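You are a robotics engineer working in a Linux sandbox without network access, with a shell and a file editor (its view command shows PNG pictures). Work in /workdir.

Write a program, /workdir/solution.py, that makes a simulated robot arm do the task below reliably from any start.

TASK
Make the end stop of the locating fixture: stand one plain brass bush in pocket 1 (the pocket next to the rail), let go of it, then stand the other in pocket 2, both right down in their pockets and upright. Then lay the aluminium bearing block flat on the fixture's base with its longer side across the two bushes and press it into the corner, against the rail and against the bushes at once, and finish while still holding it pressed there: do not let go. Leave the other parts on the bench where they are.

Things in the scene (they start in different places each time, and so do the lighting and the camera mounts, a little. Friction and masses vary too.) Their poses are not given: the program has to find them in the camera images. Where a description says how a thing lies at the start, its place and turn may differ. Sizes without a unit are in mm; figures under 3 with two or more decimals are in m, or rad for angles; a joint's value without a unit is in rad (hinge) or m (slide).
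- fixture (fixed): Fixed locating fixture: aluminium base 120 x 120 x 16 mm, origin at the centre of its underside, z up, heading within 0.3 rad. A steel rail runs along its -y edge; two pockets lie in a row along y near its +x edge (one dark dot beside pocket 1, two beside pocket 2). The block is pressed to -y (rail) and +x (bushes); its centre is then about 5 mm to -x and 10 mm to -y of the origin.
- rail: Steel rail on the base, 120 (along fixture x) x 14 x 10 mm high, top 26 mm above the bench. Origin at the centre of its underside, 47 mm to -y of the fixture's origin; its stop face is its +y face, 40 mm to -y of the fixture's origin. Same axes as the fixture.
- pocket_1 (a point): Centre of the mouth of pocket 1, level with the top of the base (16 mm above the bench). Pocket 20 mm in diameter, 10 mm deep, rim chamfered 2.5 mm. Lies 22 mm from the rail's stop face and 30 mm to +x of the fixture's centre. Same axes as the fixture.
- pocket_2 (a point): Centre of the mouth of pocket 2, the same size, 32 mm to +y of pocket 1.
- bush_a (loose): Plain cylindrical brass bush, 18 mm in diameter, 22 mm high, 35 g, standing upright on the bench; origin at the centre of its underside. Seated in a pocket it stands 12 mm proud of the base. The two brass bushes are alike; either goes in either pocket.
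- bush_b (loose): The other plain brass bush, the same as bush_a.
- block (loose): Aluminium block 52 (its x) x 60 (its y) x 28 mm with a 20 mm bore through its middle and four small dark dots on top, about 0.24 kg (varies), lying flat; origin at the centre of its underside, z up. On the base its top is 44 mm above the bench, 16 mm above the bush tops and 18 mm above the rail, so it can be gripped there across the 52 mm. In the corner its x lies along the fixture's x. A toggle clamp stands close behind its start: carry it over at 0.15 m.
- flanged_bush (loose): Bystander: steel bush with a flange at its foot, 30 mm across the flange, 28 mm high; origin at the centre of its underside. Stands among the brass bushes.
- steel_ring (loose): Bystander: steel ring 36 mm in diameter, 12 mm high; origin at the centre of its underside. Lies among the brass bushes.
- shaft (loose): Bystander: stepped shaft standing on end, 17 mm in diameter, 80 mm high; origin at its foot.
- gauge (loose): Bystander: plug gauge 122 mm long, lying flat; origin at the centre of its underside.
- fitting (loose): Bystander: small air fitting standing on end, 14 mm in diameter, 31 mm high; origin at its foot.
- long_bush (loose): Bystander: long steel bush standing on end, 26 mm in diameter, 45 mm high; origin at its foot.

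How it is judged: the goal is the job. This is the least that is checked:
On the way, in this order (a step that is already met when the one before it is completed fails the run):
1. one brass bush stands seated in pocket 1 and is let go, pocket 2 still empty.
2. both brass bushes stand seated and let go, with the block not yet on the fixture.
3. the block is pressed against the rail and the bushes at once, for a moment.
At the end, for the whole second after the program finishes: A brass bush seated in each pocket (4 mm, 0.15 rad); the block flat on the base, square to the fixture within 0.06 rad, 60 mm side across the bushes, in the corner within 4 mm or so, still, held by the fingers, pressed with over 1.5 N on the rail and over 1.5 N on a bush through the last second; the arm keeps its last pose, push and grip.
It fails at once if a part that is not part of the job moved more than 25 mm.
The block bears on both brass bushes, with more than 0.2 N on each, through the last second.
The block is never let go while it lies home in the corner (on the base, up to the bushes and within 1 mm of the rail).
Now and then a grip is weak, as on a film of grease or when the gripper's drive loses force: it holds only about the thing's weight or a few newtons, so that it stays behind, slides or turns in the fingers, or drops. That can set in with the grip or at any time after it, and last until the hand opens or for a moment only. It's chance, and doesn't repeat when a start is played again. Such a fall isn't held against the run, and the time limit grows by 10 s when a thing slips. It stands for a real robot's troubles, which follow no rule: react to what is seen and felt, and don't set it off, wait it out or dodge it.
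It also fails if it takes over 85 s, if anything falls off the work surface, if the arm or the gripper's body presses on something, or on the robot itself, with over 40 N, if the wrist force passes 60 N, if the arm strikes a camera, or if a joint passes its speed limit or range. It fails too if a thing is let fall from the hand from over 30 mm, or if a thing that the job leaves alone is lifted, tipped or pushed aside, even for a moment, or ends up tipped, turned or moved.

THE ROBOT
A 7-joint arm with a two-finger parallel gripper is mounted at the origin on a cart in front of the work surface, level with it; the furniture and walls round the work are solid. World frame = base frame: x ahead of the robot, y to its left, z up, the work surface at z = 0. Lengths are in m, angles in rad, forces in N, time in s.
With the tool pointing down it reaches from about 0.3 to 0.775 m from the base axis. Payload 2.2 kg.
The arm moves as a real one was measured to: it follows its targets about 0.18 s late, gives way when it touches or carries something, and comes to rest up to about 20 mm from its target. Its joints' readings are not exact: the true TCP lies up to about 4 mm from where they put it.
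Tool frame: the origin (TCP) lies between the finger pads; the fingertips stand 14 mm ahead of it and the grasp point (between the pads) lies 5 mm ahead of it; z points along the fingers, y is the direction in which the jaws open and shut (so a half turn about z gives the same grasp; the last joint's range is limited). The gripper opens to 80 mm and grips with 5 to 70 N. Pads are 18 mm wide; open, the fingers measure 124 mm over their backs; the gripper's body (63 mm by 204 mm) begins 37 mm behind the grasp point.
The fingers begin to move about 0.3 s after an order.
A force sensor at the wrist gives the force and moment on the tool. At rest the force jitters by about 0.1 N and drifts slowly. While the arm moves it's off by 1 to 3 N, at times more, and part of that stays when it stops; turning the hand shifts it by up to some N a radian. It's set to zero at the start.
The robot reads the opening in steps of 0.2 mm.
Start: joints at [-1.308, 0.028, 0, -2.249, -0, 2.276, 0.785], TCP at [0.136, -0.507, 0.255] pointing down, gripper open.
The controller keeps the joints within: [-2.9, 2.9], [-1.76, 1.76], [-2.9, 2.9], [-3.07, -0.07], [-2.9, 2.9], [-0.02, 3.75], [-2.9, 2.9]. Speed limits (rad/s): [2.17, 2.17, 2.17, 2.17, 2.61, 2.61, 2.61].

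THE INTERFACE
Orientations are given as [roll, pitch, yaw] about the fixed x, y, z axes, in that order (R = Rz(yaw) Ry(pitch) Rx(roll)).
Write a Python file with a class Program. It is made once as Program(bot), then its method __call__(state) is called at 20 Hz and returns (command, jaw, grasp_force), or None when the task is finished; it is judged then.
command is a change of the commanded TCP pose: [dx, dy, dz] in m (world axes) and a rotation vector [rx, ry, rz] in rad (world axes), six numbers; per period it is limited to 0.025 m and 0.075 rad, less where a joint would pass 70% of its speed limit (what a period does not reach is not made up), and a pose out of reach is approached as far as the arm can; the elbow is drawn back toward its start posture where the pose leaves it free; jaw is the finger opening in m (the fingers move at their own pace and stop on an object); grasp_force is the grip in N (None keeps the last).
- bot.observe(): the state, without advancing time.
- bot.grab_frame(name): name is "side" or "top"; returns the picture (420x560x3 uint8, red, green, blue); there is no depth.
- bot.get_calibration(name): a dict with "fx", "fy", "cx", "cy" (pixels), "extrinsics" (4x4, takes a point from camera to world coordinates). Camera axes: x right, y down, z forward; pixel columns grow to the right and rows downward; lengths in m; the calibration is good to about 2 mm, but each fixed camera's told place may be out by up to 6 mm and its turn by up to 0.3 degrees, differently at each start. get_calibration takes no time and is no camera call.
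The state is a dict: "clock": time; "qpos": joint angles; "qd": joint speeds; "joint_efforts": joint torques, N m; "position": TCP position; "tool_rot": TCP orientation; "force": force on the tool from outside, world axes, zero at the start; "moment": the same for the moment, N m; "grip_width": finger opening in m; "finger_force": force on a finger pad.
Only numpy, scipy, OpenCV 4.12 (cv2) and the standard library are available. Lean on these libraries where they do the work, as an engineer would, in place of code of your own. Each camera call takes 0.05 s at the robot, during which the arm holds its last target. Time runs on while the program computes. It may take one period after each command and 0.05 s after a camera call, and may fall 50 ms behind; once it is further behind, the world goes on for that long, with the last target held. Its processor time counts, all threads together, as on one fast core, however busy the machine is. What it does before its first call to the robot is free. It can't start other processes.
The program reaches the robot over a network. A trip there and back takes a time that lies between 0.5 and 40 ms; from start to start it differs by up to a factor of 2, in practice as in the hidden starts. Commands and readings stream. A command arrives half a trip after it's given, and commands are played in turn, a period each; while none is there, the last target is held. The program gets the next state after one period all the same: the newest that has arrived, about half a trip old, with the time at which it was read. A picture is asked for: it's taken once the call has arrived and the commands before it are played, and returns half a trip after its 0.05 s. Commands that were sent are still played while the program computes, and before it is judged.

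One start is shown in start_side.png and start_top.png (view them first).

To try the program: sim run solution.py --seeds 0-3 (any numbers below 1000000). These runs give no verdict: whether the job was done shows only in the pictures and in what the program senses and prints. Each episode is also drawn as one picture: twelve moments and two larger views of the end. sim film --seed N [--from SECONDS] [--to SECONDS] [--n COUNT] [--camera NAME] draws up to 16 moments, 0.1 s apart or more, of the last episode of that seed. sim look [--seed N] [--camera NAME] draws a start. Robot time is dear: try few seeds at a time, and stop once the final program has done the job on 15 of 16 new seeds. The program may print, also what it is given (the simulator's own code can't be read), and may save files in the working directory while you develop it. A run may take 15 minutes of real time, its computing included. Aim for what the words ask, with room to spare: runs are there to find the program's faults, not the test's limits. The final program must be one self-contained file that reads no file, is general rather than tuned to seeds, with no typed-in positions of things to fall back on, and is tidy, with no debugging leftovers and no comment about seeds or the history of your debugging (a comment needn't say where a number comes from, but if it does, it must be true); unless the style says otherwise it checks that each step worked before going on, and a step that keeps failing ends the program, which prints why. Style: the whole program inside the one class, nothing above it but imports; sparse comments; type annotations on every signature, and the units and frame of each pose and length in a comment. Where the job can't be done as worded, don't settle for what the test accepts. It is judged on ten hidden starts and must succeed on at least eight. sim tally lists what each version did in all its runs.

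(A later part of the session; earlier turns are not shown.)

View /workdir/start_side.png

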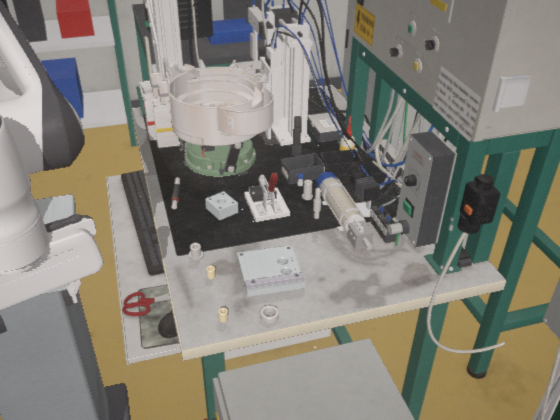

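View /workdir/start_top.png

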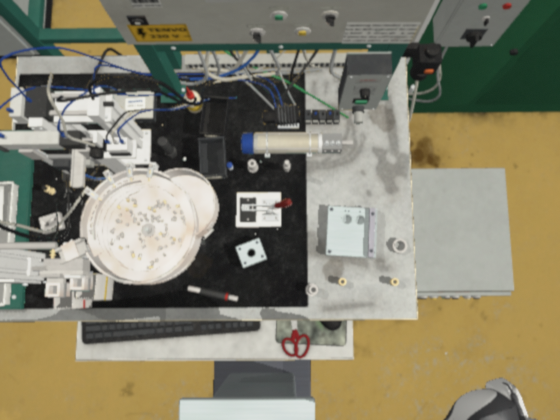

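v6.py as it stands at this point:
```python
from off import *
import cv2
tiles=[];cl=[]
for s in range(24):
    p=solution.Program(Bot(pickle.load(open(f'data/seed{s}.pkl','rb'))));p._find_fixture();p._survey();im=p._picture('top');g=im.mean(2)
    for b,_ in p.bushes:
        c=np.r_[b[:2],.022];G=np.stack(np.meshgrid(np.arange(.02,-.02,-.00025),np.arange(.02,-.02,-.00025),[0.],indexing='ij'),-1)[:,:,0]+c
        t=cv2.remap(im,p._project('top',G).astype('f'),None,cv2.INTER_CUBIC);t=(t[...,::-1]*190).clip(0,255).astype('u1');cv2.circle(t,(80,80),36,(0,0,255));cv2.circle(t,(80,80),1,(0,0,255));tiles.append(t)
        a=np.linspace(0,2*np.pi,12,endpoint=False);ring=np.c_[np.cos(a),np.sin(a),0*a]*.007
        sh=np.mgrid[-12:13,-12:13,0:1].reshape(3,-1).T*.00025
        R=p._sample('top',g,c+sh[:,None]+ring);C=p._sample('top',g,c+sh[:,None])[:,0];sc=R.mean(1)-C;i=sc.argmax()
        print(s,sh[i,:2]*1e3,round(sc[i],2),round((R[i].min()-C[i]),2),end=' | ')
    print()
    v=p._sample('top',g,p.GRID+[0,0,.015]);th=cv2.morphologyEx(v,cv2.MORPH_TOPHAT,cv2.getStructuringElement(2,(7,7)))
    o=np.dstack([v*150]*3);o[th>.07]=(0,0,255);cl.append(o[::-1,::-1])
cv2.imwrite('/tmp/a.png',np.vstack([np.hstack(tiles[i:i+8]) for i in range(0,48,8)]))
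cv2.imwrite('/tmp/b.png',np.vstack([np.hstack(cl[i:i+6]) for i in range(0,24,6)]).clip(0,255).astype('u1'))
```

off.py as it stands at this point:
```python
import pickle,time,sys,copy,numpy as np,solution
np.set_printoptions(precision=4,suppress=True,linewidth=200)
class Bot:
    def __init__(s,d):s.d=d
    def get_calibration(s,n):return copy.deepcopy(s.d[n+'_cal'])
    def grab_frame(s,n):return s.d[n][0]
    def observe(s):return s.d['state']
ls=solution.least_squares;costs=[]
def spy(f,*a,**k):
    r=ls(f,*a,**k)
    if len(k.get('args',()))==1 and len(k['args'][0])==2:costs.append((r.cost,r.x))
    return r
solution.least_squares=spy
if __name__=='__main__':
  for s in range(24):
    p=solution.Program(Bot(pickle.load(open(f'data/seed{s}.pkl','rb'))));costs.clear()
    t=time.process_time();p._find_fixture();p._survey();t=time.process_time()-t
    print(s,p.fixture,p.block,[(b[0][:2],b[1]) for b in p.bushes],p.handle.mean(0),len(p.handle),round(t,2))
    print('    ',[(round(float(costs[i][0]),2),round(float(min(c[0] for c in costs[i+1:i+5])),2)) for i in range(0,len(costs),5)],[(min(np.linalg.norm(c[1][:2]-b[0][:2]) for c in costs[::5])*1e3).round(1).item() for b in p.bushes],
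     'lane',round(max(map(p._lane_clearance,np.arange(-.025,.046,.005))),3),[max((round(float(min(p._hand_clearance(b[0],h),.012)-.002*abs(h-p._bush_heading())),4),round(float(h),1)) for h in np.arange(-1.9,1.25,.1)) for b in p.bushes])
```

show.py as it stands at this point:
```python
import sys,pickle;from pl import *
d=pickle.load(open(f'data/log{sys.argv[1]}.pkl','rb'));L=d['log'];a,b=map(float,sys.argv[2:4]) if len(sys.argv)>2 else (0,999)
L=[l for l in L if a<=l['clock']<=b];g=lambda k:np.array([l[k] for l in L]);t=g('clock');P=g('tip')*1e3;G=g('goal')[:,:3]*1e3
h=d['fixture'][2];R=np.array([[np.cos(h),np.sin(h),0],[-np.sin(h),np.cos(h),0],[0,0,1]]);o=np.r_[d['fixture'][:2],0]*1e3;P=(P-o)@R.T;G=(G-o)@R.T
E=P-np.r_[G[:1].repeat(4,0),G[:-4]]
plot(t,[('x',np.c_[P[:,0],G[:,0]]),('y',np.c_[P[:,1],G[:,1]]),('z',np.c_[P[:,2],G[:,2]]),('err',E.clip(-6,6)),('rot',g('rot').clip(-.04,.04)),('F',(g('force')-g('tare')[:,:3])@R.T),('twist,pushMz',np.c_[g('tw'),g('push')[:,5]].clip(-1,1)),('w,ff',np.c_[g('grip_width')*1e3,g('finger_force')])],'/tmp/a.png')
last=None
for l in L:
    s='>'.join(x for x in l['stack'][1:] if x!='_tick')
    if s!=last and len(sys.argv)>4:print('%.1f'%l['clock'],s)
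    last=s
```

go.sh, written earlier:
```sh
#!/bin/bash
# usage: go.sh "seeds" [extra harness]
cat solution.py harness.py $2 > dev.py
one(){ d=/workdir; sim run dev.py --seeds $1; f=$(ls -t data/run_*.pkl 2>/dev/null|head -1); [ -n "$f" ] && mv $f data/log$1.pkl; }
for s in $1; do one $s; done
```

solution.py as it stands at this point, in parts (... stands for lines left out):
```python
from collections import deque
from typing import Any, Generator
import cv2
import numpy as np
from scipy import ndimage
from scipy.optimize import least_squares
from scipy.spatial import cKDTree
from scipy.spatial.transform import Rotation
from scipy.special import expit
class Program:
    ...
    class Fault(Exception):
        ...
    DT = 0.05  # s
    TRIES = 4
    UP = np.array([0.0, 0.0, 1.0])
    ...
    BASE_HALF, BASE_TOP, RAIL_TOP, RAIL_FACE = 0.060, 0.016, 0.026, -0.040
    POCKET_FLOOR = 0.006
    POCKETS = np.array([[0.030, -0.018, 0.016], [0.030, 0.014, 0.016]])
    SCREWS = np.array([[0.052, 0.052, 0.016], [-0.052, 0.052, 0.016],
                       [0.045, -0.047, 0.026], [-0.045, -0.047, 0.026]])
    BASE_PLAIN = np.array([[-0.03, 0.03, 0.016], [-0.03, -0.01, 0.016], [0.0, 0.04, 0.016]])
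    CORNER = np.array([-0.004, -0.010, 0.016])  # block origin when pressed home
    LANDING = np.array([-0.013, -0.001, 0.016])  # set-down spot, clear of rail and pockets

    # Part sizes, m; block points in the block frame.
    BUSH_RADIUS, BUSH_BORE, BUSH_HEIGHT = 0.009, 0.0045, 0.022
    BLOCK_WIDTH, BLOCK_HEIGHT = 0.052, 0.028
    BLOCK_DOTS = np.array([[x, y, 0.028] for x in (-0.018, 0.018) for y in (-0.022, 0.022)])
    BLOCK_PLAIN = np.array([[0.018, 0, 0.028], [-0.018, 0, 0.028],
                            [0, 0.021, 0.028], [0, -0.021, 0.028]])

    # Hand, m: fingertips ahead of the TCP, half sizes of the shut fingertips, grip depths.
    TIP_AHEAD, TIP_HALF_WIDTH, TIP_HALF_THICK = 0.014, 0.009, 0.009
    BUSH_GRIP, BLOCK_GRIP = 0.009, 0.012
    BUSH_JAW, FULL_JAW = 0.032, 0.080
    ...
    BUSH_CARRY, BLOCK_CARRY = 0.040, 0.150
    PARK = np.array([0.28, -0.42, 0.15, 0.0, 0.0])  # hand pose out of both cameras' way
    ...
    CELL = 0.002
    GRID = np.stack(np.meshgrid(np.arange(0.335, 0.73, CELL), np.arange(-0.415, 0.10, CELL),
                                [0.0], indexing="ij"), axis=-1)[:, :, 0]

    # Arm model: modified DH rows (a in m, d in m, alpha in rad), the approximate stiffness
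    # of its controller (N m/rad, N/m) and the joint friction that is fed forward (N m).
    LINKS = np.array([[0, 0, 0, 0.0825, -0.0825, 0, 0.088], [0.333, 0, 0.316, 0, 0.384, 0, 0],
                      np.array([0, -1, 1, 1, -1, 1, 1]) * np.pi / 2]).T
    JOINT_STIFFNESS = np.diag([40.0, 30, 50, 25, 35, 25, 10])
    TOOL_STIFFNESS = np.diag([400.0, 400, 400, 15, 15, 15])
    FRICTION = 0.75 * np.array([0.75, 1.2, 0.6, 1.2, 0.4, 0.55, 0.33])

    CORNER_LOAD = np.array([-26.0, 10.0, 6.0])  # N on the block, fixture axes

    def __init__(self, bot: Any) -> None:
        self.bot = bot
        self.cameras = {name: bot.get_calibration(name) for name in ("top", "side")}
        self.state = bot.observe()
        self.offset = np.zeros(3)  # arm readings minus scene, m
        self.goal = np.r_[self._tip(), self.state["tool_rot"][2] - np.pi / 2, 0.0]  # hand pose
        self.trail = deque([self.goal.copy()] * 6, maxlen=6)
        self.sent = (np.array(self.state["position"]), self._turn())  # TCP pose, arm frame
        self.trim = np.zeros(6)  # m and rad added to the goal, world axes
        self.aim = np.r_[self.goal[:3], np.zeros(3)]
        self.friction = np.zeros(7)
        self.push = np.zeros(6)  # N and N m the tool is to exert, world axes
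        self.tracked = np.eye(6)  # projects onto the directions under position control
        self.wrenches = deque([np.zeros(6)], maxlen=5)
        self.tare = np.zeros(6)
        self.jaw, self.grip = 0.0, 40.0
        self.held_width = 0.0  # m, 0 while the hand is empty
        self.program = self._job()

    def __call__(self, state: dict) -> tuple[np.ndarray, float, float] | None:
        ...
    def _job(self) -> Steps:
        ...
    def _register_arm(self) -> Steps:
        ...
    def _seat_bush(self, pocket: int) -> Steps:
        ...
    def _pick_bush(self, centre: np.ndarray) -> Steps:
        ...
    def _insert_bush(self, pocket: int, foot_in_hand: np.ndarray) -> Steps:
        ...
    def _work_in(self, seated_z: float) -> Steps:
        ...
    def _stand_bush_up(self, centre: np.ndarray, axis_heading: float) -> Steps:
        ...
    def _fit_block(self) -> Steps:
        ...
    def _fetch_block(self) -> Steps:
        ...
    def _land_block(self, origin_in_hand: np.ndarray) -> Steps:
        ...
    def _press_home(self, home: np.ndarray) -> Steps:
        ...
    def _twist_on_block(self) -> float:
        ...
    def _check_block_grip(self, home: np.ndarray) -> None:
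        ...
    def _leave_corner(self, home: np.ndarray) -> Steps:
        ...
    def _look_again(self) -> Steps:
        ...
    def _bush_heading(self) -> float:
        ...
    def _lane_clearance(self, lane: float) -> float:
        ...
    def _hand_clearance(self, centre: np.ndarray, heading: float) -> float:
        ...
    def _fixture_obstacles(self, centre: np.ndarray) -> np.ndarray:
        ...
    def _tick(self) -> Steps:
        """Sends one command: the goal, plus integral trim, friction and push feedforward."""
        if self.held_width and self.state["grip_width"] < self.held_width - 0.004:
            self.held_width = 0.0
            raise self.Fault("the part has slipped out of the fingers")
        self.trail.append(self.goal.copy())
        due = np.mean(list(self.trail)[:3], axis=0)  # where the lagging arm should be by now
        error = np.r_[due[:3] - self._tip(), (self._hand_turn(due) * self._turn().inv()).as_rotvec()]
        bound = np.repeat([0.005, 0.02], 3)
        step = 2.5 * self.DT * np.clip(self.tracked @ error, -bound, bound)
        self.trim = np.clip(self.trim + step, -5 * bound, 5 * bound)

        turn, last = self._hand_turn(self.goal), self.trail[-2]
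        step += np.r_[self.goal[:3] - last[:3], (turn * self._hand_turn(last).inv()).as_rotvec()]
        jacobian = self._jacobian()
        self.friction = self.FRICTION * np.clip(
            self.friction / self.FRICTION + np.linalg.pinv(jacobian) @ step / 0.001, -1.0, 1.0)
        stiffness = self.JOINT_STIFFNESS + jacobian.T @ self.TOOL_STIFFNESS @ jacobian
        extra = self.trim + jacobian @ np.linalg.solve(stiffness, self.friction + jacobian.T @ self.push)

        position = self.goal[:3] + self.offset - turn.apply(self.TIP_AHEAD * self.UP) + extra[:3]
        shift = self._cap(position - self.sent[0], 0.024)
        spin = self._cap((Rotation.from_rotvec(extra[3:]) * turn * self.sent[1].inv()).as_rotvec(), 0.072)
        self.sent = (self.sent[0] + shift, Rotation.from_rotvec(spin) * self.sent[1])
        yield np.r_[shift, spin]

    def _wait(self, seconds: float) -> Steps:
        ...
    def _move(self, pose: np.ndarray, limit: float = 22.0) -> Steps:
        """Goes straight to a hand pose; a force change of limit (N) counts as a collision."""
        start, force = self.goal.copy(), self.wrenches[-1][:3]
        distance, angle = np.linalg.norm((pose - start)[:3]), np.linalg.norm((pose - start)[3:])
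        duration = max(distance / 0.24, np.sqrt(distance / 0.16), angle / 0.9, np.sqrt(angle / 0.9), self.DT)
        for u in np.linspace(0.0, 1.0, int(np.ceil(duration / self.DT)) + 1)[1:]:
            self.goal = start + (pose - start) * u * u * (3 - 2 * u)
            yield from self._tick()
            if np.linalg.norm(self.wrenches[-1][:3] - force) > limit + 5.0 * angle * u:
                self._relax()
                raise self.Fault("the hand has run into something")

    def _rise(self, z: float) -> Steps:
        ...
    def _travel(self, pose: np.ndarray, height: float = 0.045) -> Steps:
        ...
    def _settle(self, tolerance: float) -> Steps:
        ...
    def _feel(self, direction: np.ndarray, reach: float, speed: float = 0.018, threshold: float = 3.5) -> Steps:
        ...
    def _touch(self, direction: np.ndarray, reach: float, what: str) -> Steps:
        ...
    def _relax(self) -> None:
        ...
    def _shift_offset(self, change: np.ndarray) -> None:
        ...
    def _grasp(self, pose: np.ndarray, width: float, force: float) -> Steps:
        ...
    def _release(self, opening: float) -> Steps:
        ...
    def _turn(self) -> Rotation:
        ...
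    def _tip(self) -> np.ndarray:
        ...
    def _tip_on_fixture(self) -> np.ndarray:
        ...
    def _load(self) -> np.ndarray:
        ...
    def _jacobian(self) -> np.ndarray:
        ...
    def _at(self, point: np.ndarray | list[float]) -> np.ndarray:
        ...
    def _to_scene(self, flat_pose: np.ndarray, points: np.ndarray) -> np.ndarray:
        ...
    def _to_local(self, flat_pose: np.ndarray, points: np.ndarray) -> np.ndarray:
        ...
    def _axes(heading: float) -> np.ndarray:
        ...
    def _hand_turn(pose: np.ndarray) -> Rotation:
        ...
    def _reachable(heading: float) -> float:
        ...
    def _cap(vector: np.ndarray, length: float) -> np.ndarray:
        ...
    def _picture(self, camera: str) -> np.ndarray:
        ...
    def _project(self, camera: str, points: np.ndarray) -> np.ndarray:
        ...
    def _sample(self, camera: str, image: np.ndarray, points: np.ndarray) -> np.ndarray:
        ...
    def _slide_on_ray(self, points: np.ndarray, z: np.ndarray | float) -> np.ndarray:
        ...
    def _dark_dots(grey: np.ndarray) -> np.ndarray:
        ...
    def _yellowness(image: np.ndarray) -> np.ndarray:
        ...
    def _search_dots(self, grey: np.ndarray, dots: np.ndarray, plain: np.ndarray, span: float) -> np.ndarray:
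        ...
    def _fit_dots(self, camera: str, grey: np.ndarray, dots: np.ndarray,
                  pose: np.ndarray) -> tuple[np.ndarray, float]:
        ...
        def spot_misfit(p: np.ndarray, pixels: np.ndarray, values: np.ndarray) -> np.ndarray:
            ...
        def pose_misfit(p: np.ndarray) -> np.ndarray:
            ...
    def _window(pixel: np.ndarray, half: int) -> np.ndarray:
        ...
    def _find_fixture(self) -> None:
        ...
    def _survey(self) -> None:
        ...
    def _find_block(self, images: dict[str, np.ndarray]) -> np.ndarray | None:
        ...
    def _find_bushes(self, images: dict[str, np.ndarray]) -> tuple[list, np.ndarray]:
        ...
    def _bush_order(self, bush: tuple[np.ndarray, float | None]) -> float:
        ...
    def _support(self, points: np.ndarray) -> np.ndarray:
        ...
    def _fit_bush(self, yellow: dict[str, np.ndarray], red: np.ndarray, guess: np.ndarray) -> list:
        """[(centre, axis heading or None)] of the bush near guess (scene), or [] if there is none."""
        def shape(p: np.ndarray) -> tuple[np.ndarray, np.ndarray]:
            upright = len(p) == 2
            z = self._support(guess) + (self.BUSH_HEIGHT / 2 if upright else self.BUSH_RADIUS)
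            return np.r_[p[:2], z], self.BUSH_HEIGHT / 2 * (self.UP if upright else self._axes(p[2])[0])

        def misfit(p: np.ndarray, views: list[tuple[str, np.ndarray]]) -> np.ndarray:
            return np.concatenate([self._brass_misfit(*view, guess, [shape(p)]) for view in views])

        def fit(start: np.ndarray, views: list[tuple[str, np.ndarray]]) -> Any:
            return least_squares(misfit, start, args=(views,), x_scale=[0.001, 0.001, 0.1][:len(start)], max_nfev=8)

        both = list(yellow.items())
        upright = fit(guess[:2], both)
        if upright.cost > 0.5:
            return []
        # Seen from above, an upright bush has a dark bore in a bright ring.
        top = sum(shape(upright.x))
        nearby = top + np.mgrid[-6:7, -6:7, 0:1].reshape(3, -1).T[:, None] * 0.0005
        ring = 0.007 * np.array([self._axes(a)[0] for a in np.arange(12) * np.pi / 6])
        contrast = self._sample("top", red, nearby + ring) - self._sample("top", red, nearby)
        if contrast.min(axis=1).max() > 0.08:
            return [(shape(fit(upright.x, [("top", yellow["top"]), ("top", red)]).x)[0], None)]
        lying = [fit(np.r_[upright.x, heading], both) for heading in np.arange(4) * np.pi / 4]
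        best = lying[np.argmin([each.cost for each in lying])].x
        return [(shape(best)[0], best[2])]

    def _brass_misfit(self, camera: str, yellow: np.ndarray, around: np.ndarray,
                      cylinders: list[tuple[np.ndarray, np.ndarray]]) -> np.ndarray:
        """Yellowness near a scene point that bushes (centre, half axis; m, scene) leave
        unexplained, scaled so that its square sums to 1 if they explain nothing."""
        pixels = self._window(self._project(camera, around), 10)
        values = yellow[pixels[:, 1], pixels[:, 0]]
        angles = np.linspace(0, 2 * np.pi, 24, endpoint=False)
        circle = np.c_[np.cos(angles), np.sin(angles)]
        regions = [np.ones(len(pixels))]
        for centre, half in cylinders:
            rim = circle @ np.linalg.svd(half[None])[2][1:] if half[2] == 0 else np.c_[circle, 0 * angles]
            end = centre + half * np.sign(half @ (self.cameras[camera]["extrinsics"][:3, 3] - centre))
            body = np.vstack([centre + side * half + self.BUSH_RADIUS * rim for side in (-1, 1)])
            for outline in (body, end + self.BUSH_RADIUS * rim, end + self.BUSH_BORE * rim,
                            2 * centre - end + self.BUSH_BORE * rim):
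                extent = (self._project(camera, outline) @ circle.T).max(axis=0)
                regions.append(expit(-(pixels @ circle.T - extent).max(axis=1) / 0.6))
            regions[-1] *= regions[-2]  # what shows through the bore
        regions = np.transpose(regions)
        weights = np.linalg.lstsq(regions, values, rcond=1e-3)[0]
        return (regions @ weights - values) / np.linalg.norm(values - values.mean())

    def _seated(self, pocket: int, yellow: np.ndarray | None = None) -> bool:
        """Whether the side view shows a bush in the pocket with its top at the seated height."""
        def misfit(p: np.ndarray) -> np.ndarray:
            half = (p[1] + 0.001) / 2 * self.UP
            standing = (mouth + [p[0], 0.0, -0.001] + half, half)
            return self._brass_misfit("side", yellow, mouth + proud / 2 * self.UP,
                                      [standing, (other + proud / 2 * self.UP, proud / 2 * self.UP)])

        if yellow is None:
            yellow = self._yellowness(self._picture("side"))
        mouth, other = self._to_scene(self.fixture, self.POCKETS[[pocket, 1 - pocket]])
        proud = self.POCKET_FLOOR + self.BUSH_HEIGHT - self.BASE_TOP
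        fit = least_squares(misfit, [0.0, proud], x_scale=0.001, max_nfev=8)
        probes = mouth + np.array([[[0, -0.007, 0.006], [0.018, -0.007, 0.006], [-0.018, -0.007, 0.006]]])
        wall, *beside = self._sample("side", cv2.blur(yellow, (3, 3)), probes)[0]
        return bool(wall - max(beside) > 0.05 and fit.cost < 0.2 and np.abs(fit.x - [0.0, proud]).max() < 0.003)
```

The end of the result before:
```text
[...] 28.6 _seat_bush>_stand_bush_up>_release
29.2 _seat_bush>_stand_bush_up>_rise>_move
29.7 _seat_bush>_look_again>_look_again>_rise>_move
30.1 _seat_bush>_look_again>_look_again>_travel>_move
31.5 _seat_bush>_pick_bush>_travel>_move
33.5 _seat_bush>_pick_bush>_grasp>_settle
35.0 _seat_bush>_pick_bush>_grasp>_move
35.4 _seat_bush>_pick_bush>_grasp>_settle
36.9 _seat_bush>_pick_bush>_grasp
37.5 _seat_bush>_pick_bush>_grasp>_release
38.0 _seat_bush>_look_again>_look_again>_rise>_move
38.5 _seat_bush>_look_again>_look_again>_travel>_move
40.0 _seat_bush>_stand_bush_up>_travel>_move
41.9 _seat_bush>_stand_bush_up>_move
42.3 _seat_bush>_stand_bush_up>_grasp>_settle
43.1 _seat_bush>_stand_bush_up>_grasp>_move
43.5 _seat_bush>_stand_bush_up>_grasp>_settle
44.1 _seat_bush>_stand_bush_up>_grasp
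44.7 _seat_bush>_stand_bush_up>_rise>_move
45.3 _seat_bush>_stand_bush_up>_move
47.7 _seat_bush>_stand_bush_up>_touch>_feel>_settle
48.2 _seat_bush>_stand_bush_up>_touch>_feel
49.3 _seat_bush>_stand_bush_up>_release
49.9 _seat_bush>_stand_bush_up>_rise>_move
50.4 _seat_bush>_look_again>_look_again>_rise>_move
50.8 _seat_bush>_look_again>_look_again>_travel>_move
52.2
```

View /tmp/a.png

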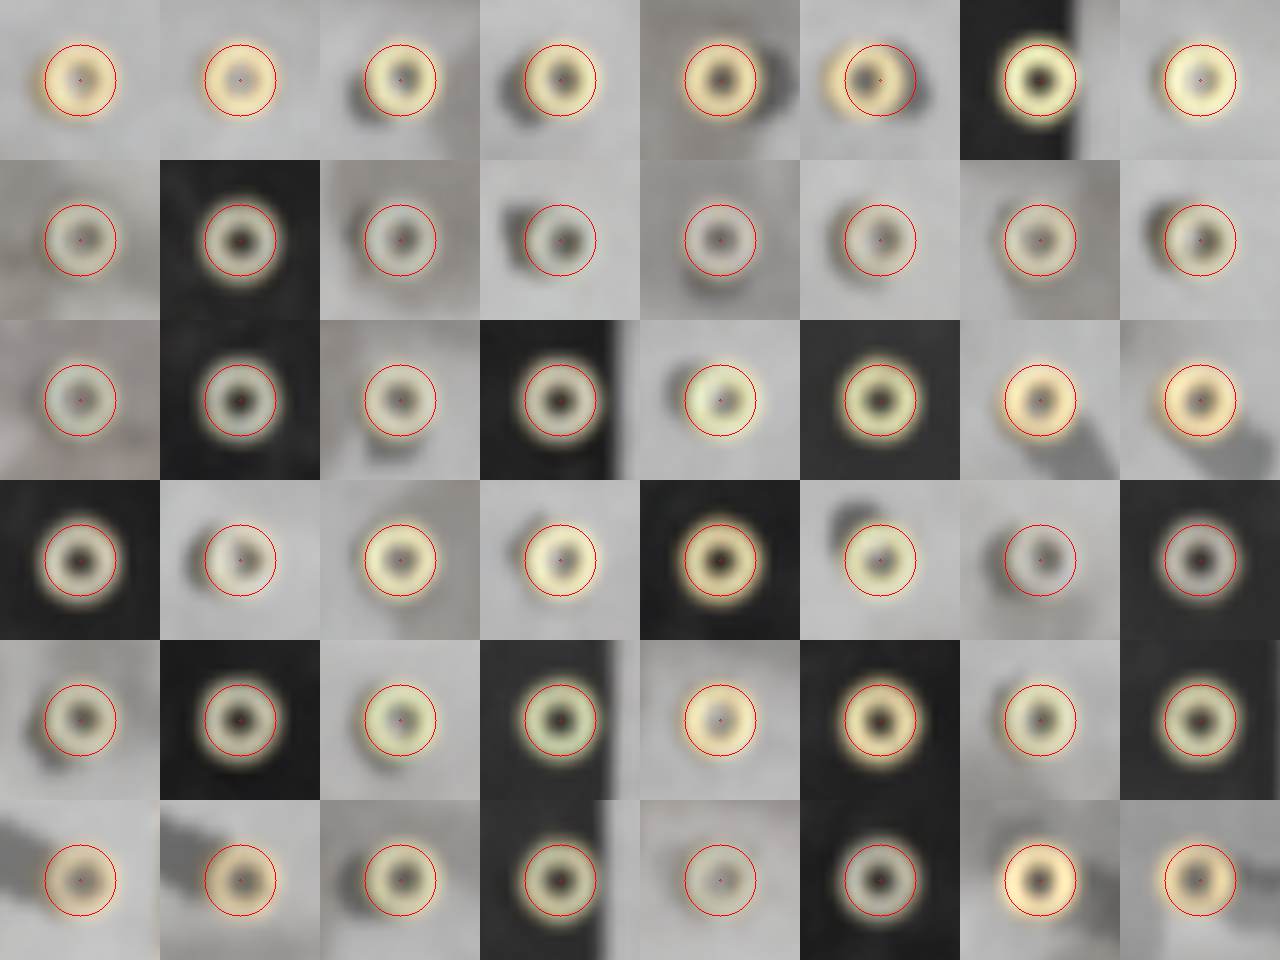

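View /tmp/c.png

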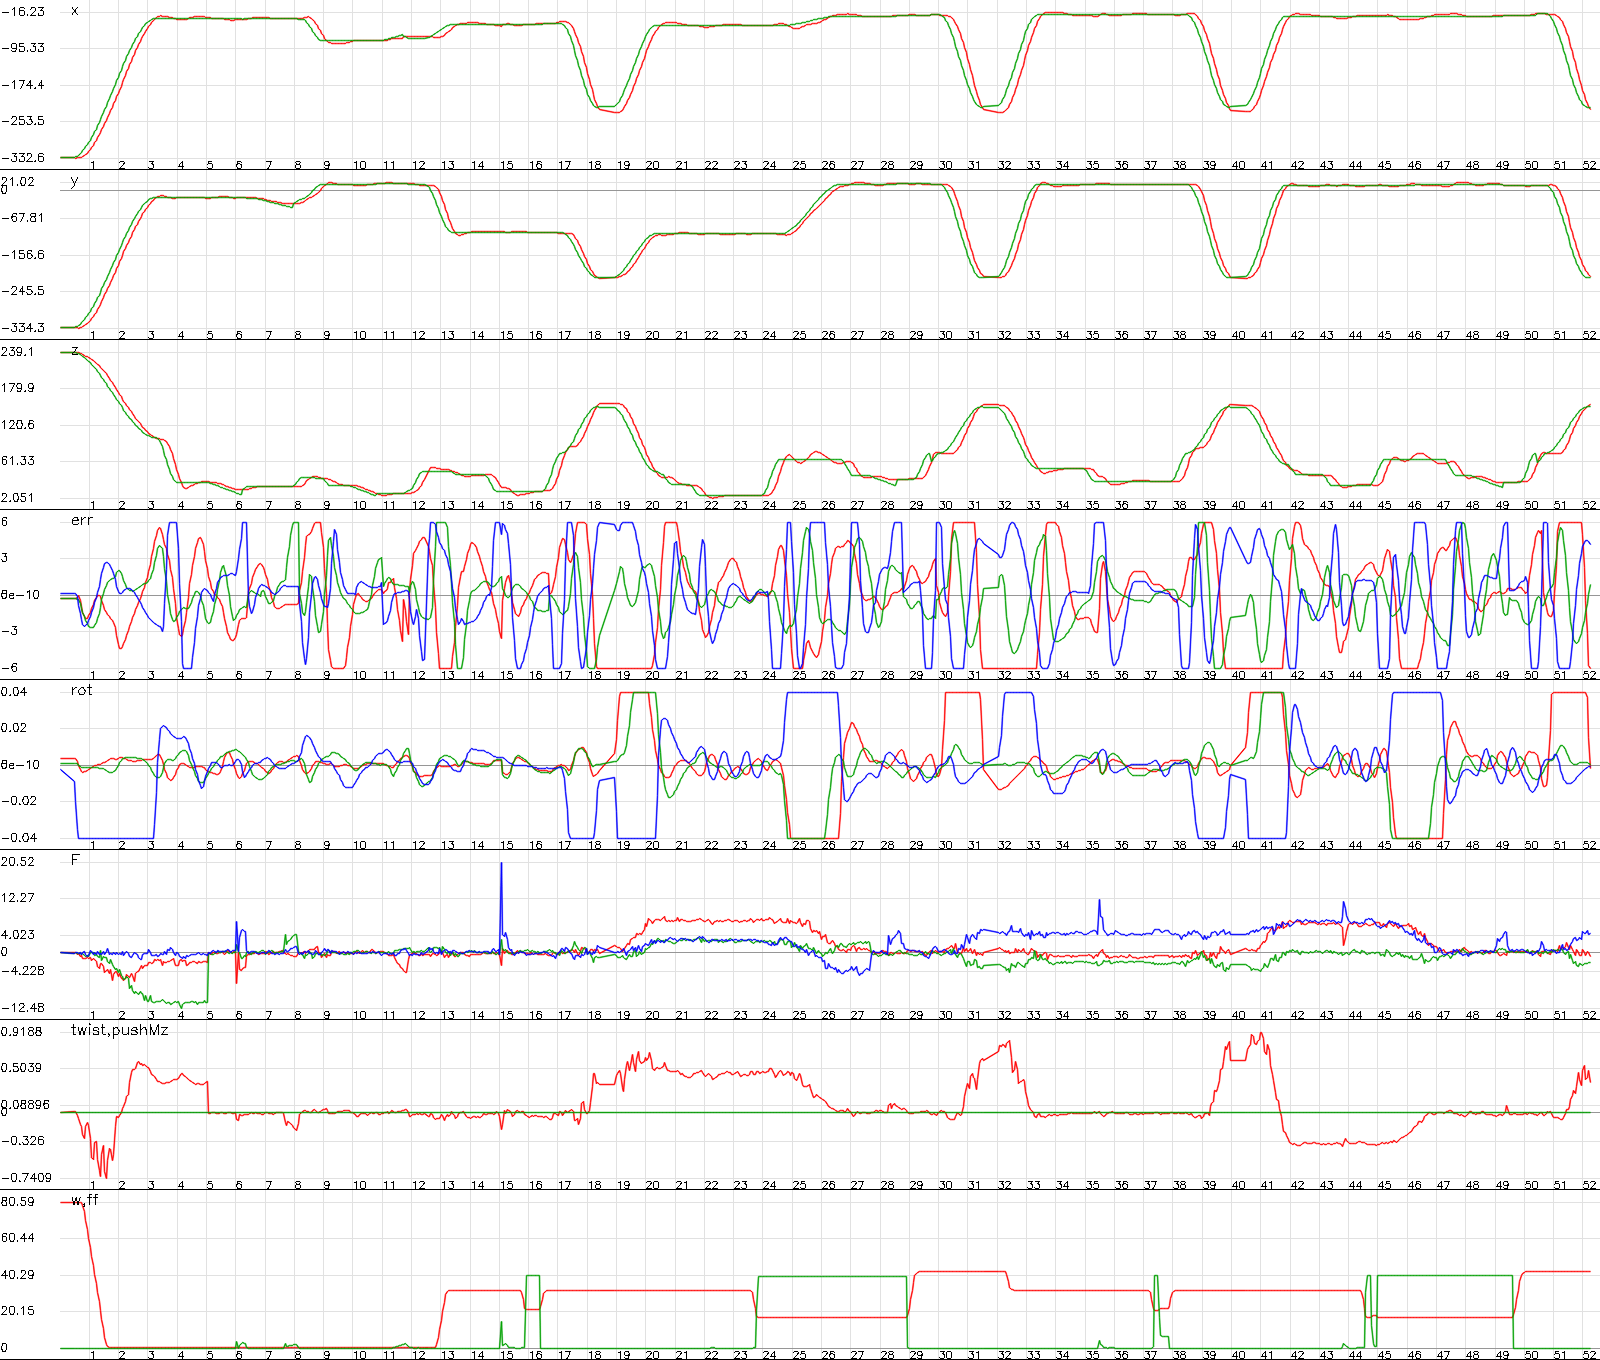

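```bash
cd /workdir; python3 -c "
import pickle,numpy as np
from scipy.optimize import nnls
L=pickle.load(open('data/log0.pkl','rb'))['log'];g=lambda k:np.array([l[k] for l in L])
U=g('goal')[:,:3]+g('trim')[:,:3];P=g('tip');t=g('clock');n=14
print(np.unique(np.diff(t).round(3),return_counts=True))
ok=np.array([i for i in range(n+2,len(t)) if t[i]-t[i-n-2]<(n+2)*.05+.01 and not any('_feel' in l['stack'] or '_release' in l['stack'] for l in L[i-n-1:i+1])])
for ax in range(3):
  A=np.array([np.diff(U[i-n:i+1,ax])[::-1] for i in ok]);b=P[ok,ax]-P[ok-1,ax]
  w=np.linalg.solve(A.T@A+1e-5*np.eye(n),A.T@b);print(w.round(2),w.sum().round(2),(w@np.arange(n)/w.sum()).round(2))
"
sed -i 's/fit(upright.x, \[("top", yellow\["top"\]), ("top", red)\])/fit(upright.x, [("top", yellow["top"])])/' solution.py; python3 v6.py >/dev/null
```

View /tmp/a.png

```text
(array([0.05 , 0.133, 0.483, 0.492, 0.508, 0.525]), array([1002,    1,    1,    1,    1,    1]))
[-0.16  0.02  0.13  0.3   0.17  0.15  0.14  0.13  0.08  0.03  0.04  0.03
 -0.01 -0.05] 0.99 5.17
[-0.12  0.1   0.16  0.16  0.24  0.18  0.15  0.16  0.17  0.09  0.02 -0.05
 -0.1  -0.14] 1.02 3.53
[-0.09 -0.02 -0.06  0.3   0.15  0.21  0.2   0.17  0.12  0.06  0.02  0.
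 -0.02 -0.06] 0.98 5.59
```

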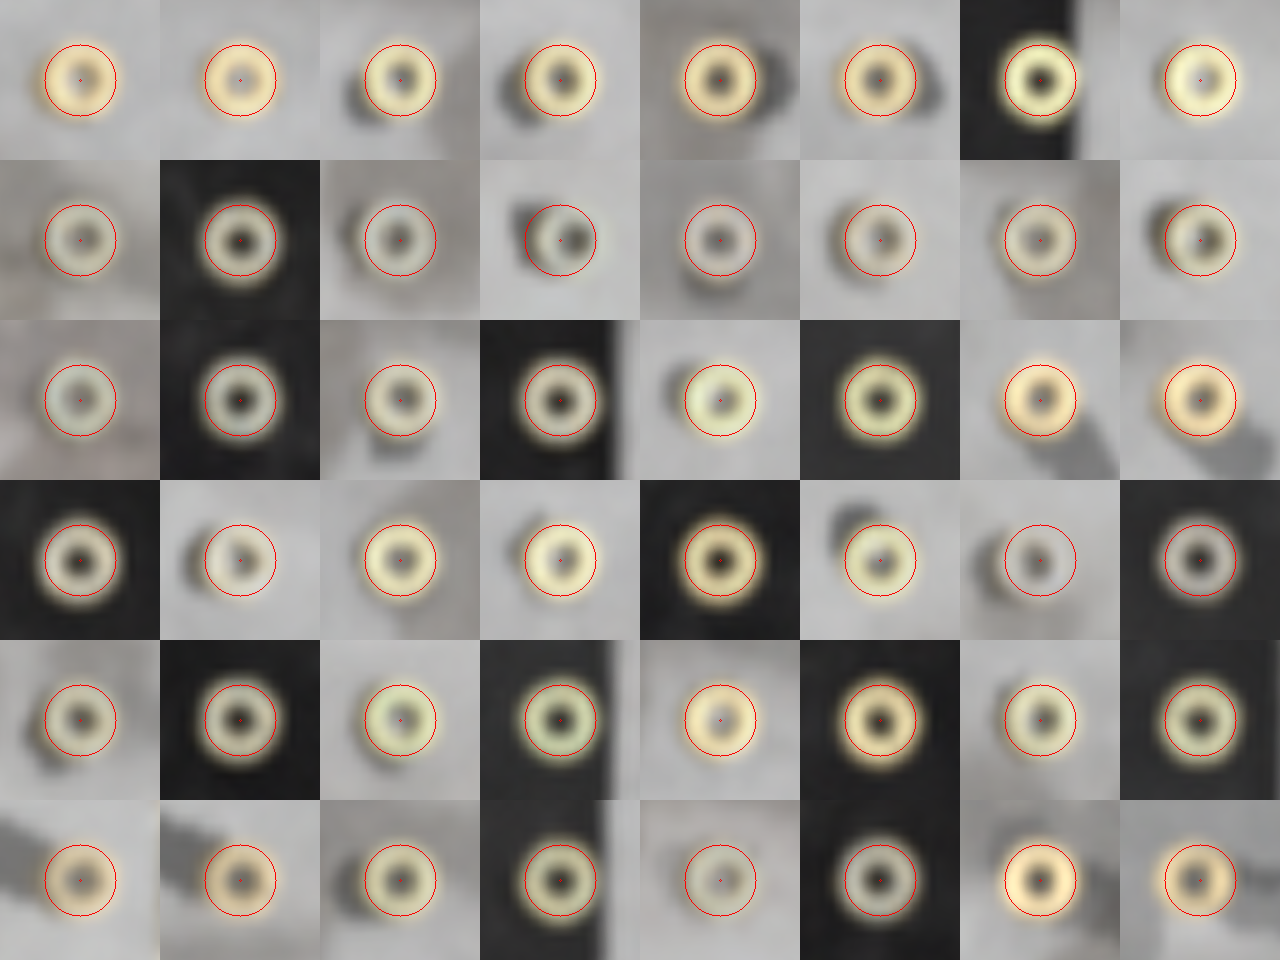

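```bash
cd /workdir; cat > v7.py <<'E'
from off import *
import cv2
from scipy.special import expit
from scipy.spatial.transform import Rotation as Rot
def mis(p,cam,img,around,xy,mode,w=10):
    px=p._window(p._project(cam,around),w);v=img[px[:,1],px[:,0]];a=np.linspace(0,2*np.pi,24,endpoint=False);ci=np.c_[np.cos(a),np.sin(a)];rim=np.c_[ci,0*a]
    b=np.r_[xy,0];t=np.r_[xy,.022]
    m=lambda o:expit(-(px@ci.T-(p._project(cam,o)@ci.T).max(0)).max(1)/.6)
    body=m(np.vstack([b+.009*rim,t+.009*rim]));top=m(t+.009*rim);bore=m(t+.004*rim);thru=bore*m(b+.004*rim)
    R={'b':[body],'bt':[body-thru],'bo':[body-bore],'3':[body,top,bore],'ann':[top-bore],'2':[body-thru,top-bore]}[mode]
    A=np.c_[np.ones(len(v)),np.array(R).T];return (A@np.linalg.lstsq(A,v,rcond=None)[0]-v)/np.linalg.norm(v-v.mean())
out={}
for s in range(24):
    p=solution.Program(Bot(pickle.load(open(f'data/seed{s}.pkl','rb'))));p._find_fixture();p._survey();I={c:p._picture(c) for c in('top','side')};Y={c:p._yellowness(I[c]) for c in I}
    bp=p.block[[0,1,3]];sd=I['side'].mean(2);dots=p._to_scene(bp,p.BLOCK_DOTS)
    sh=np.mgrid[-12:13,-12:13,0:1].reshape(3,-1).T*.001;sh=sh[p._sample('side',p._dark_dots(sd),dots+sh[:,None]).prod(1).argmax()]
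    b2,miss=p._fit_dots('side',sd,p.BLOCK_DOTS,bp+sh);f2,_=p._fit_dots('side',sd,p.SCREWS,p.fixture)
    uv=p._project('side',np.vstack([p._to_scene(b2,p.BLOCK_DOTS),p._to_scene(f2,p.SCREWS)]));W=np.vstack([dots,p._to_scene(p.fixture,p.SCREWS)]);T0=p.cameras['side']['extrinsics'].copy()
    before=[ls(lambda x:mis(p,'side',Y['side'],b,x,'b'),b[:2],x_scale=.001).x for b,_ in p.bushes]
    def f(x):
        T=T0.copy();T[:3,:3]=Rot.from_rotvec(x[3:]).as_matrix()@T0[:3,:3];T[:3,3]+=x[:3];p.cameras['side']['extrinsics']=T
        return np.r_[(p._project('side',W)-uv).ravel()/.15,x[:3]/.008,x[3:]/.005]
    r=ls(f,np.zeros(6));f(r.x);print(s,(b2-bp)*1e3,round(miss,2),round(r.cost,1))
    for (b,_),bf in zip(p.bushes,before):
        ref=ls(lambda x:mis(p,'side',Y['side'],b,x,'b'),b[:2],x_scale=.001).x
        out.setdefault('side unreg',[]).append(bf-ref);out.setdefault('cur',[]).append(b[:2]-ref)
        for nm,img,w,modes in(('Y',Y['top'],10,('b','bt','bo','3','2','ann')),('R',I['top'][...,0],4,('ann','3')),('R+2Y',I['top'][...,0]+3*Y['top'],6,('ann','bt','2'))):
          for m in modes:out.setdefault(nm+m,[]).append(ls(lambda x:mis(p,'top',img,np.r_[b[:2],.02],x,m,w),b[:2],x_scale=.001).x-ref)
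for k,v in out.items():v=np.array(v)*1e3;print(k.ljust(12),v.mean(0).round(2),v.std(0).round(2),abs(v).max(0).round(2))
E
python3 v7.py
```

```text
0 [  0.4484  -2.8772 -60.1054] 1.33 38.1
1 [  1.445   -3.5518 -64.8704] 1.38 55.2
2 [-1.2381 -0.8363  2.8161] 0.47 0.8
3 [-0.5073 -3.4196 27.997 ] 1.68 16.5
4 [-1.9328 -0.1302 -1.6152] 0.39 2.5
5 [-2.4589  0.3503  8.4574] 0.34 8.1
6 [  2.5052  -3.9077 -88.7303] 1.4 69.4
7 [  1.5418  -3.978  -73.9267] 1.58 59.4
8 [ 0.2465 -2.1491  7.4221] 0.39 3.0
9 [ -1.0093  -1.2486 -46.7411] 1.63 22.3
10 [-0.9004  1.5679  3.6497] 0.37 2.8
11 [ -0.2463  -1.234  -57.9077] 1.57 34.5
12 [-0.931  -2.3328  8.604 ] 0.47 1.7
13 [-1.6287 -1.2129 62.0817] 1.11 34.2
14 [ 0.1782 -2.1255  9.7843] 0.51 3.3
15 [  2.4698  -4.8875 -79.9892] 1.44 68.9
16 [-0.458  -2.8066 -0.3703] 0.65 3.1
17 [-0.3287 -2.4659 -5.3475] 0.38 2.5
18 [-1.5584  1.5786 -1.33  ] 0.31 4.8
19 [  0.393   -2.1398 -53.9024] 1.49 32.0
20 [  2.6088  -6.8562 -73.025 ] 1.38 83.6
21 [ 1.4679 -1.7248  1.8476] 0.62 10.4
22 [ -0.1294  -1.2681 -55.7135] 1.21 29.0
23 [ -1.0096  -2.699  -51.0293] 1.02 31.6
side unreg   [ 0.07 -0.57] [0.77 1.02] [2.16 3.06]
cur          [0.26 1.34] [0.48 2.55] [1.17 7.21]
Yb           [0.37 0.71] [0.49 2.12] [1.37 4.39]
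Ybt          [0.36 0.7 ] [0.46 2.09] [1.29 4.17]
Ybo          [0.3  0.88] [0.47 2.18] [1.21 4.38]
Y3           [0.25 1.49] [0.47 2.6 ] [1.1  6.42]
Y2           [0.19 1.41] [0.48 2.52] [1.14 5.85]
Yann         [0.08 1.67] [0.53 2.73] [1.18 6.34]
Rann         [0.34 0.84] [0.68 2.55] [ 1.75 10.18]
R3           [0.31 0.98] [0.62 2.29] [1.54 5.04]
R+2Yann      [0.25 1.05] [0.59 2.33] [1.38 5.62]
R+2Ybt       [0.58 0.21] [0.72 2.25] [2.75 9.86]
R+2Y2        [0.2  1.46] [0.57 2.56] [1.35 5.5 ]
```

```bash
cd /workdir; cat >> v7.py <<'E'
K=['side unreg','cur','Ybt','Y3','Rann','R3','R+2Yann']
for a in K:print(a.ljust(12),*['%5.2f/%4.2f'%(((np.array(out[a])-out[b])[:,1]*1e3).mean(),((np.array(out[a])-out[b])[:,1]*1e3).std()) for b in K])
E
python3 v7.py | tail -7
```

```text
side unreg    0.00/0.00 -1.91/2.30 -1.27/1.89 -2.06/2.35 -1.41/2.50 -1.56/2.07 -1.62/2.10
cur           1.91/2.30  0.00/0.00  0.63/0.84 -0.15/0.33  0.50/1.00  0.35/0.76  0.28/0.81
Ybt           1.27/1.89 -0.63/0.84  0.00/0.00 -0.79/0.81 -0.14/1.07 -0.28/0.51 -0.35/0.64
Y3            2.06/2.35  0.15/0.33  0.79/0.81  0.00/0.00  0.65/1.08  0.51/0.70  0.44/0.70
Rann          1.41/2.50 -0.50/1.00  0.14/1.07 -0.65/1.08  0.00/0.00 -0.15/0.99 -0.21/1.15
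R3            1.56/2.07 -0.35/0.76  0.28/0.51 -0.51/0.70  0.15/0.99  0.00/0.00 -0.07/0.31
R+2Yann       1.62/2.10 -0.28/0.81  0.35/0.64 -0.44/0.70  0.21/1.15  0.07/0.31  0.00/0.00
```

```bash
cd /workdir; cat > ed.py <<'E'
class Ed:
    def __enter__(s):s.s=open('solution.py').read();return s
    def __call__(s,a,b):assert s.s.count(a)==1,(s.s.count(a),a);s.s=s.s.replace(a,b)
    def between(s,a,b,t):i=s.s.index(a);j=s.s.index(b,i);s.s=s.s[:i]+t+s.s[j:]
    def __exit__(s,e,*a):
        if e is None:open('solution.py','w').write(s.s)
E
python3 - <<'E'
from ed import Ed
with Ed() as r:
    r.between("            end = centre + half * np.sign","        regions = np.transpose",'''            body = np.vstack([centre + side * half + self.BUSH_RADIUS * rim for side in (-1, 1)])
            through = cover(centre + half + self.BUSH_BORE * rim) * cover(centre - half + self.BUSH_BORE * rim)
            regions.append(cover(body) - through)
''')
    r('''        pixels = self._window(self._project(camera, around), 10)
''','''        def cover(outline: np.ndarray) -> np.ndarray:
            extent = (self._project(camera, outline) @ circle.T).max(axis=0)
            return expit(-(pixels @ circle.T - extent).max(axis=1) / 0.6)

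        pixels = self._window(self._project(camera, around), 10)
''')
    r("0.009, 0.0045, 0.022","0.009, 0.004, 0.022")
    r("[self.goal.copy()] * 6, maxlen=6","[self.goal.copy()] * 8, maxlen=8")
    r("        self.aim = np.r_[self.goal[:3], np.zeros(3)]\n","")
    r("list(self.trail)[:3]","list(self.trail)[:5]")
    r("step = 2.5 * self.DT * np.clip","""pace = np.linalg.norm((self.goal - self.trail[0]) * [1, 1, 1, 0.1, 0.2]) / 0.015
        step = 2.0 / (1.0 + pace ** 2) * self.DT * np.clip""")
    r("step / 0.001","step / 0.0015")
    r("1.2, 0.4, 0.55","1.2, 0.25, 0.55")
    r("duration = max(distance / 0.24, np.sqrt(distance / 0.16), angle / 0.9, np.sqrt(angle / 0.9), self.DT)","duration = max(distance / 0.2, (distance / 0.09) ** 0.4, angle / 0.75, np.sqrt(angle / 0.8), self.DT)")
    r("u * u * (3 - 2 * u)","u ** 3 * (10 - 15 * u + 6 * u * u)")
    r(".max() < 0.003)",".max() < 0.0045)")
E
cat > cal.py <<'E'

class Program(Program):
    def _job(self):
        self._find_fixture();self._survey();yield from self._register_arm()
        A=self._axes(self.fixture[2])
        for turn in (0,-np.pi/2):
          for z in (0.020,):
            r=[]
            for sg in (1,-1):
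                p=lambda y,z:self._at([-.02,-.047+sg*y,z])+[0,0,0,turn,0]
                yield from self._rise(.04);yield from self._move(p(.030,.04));yield from self._move(p(.030,z));yield from self._touch(-sg*A[1],.03,'rail');r.append(self._tip_on_fixture()*1e3)
                yield from self._move(p(.027,z))
            self.say(turn,r,'half',(r[0][1]-r[1][1]-14)/2,'centre',(r[0][1]+r[1][1])/2)
        yield from self._rise(.04)
E
./go.sh 13 cal.py;  python3 show.py 13 0 99
```

View /tmp/a.png

```text
seed 13: ran (31.81 s, 0.17 s of it while the program computed)
  peaks (forces smoothed over 0.04 s; joint_speed as a share of its limit): {'wrist_N': 8.51, 'joint_speed': 0.5}
  printed:
     13.8 offset [-8.4781 -3.9333 -0.433 ] guess [-3.1774 -0.0778  0.    ]
     21.3 0 [array([-19.54440581, -31.20708173,  20.20927554]), array([-19.25046845, -63.18151986,  19.93899473])] half 8.9872 centre -47.1943
     29.9 -1.5708 [array([-20.09830245, -25.85930242,  21.23532822]), array([-18.69764784, -68.51288457,  20.11359362])] half 14.3268 centre -47.1861
    Done: the block is held against the rail and both bushes.
seed 13 drawn, picture: /workdir/pics/film_29_13.png
1 run
```

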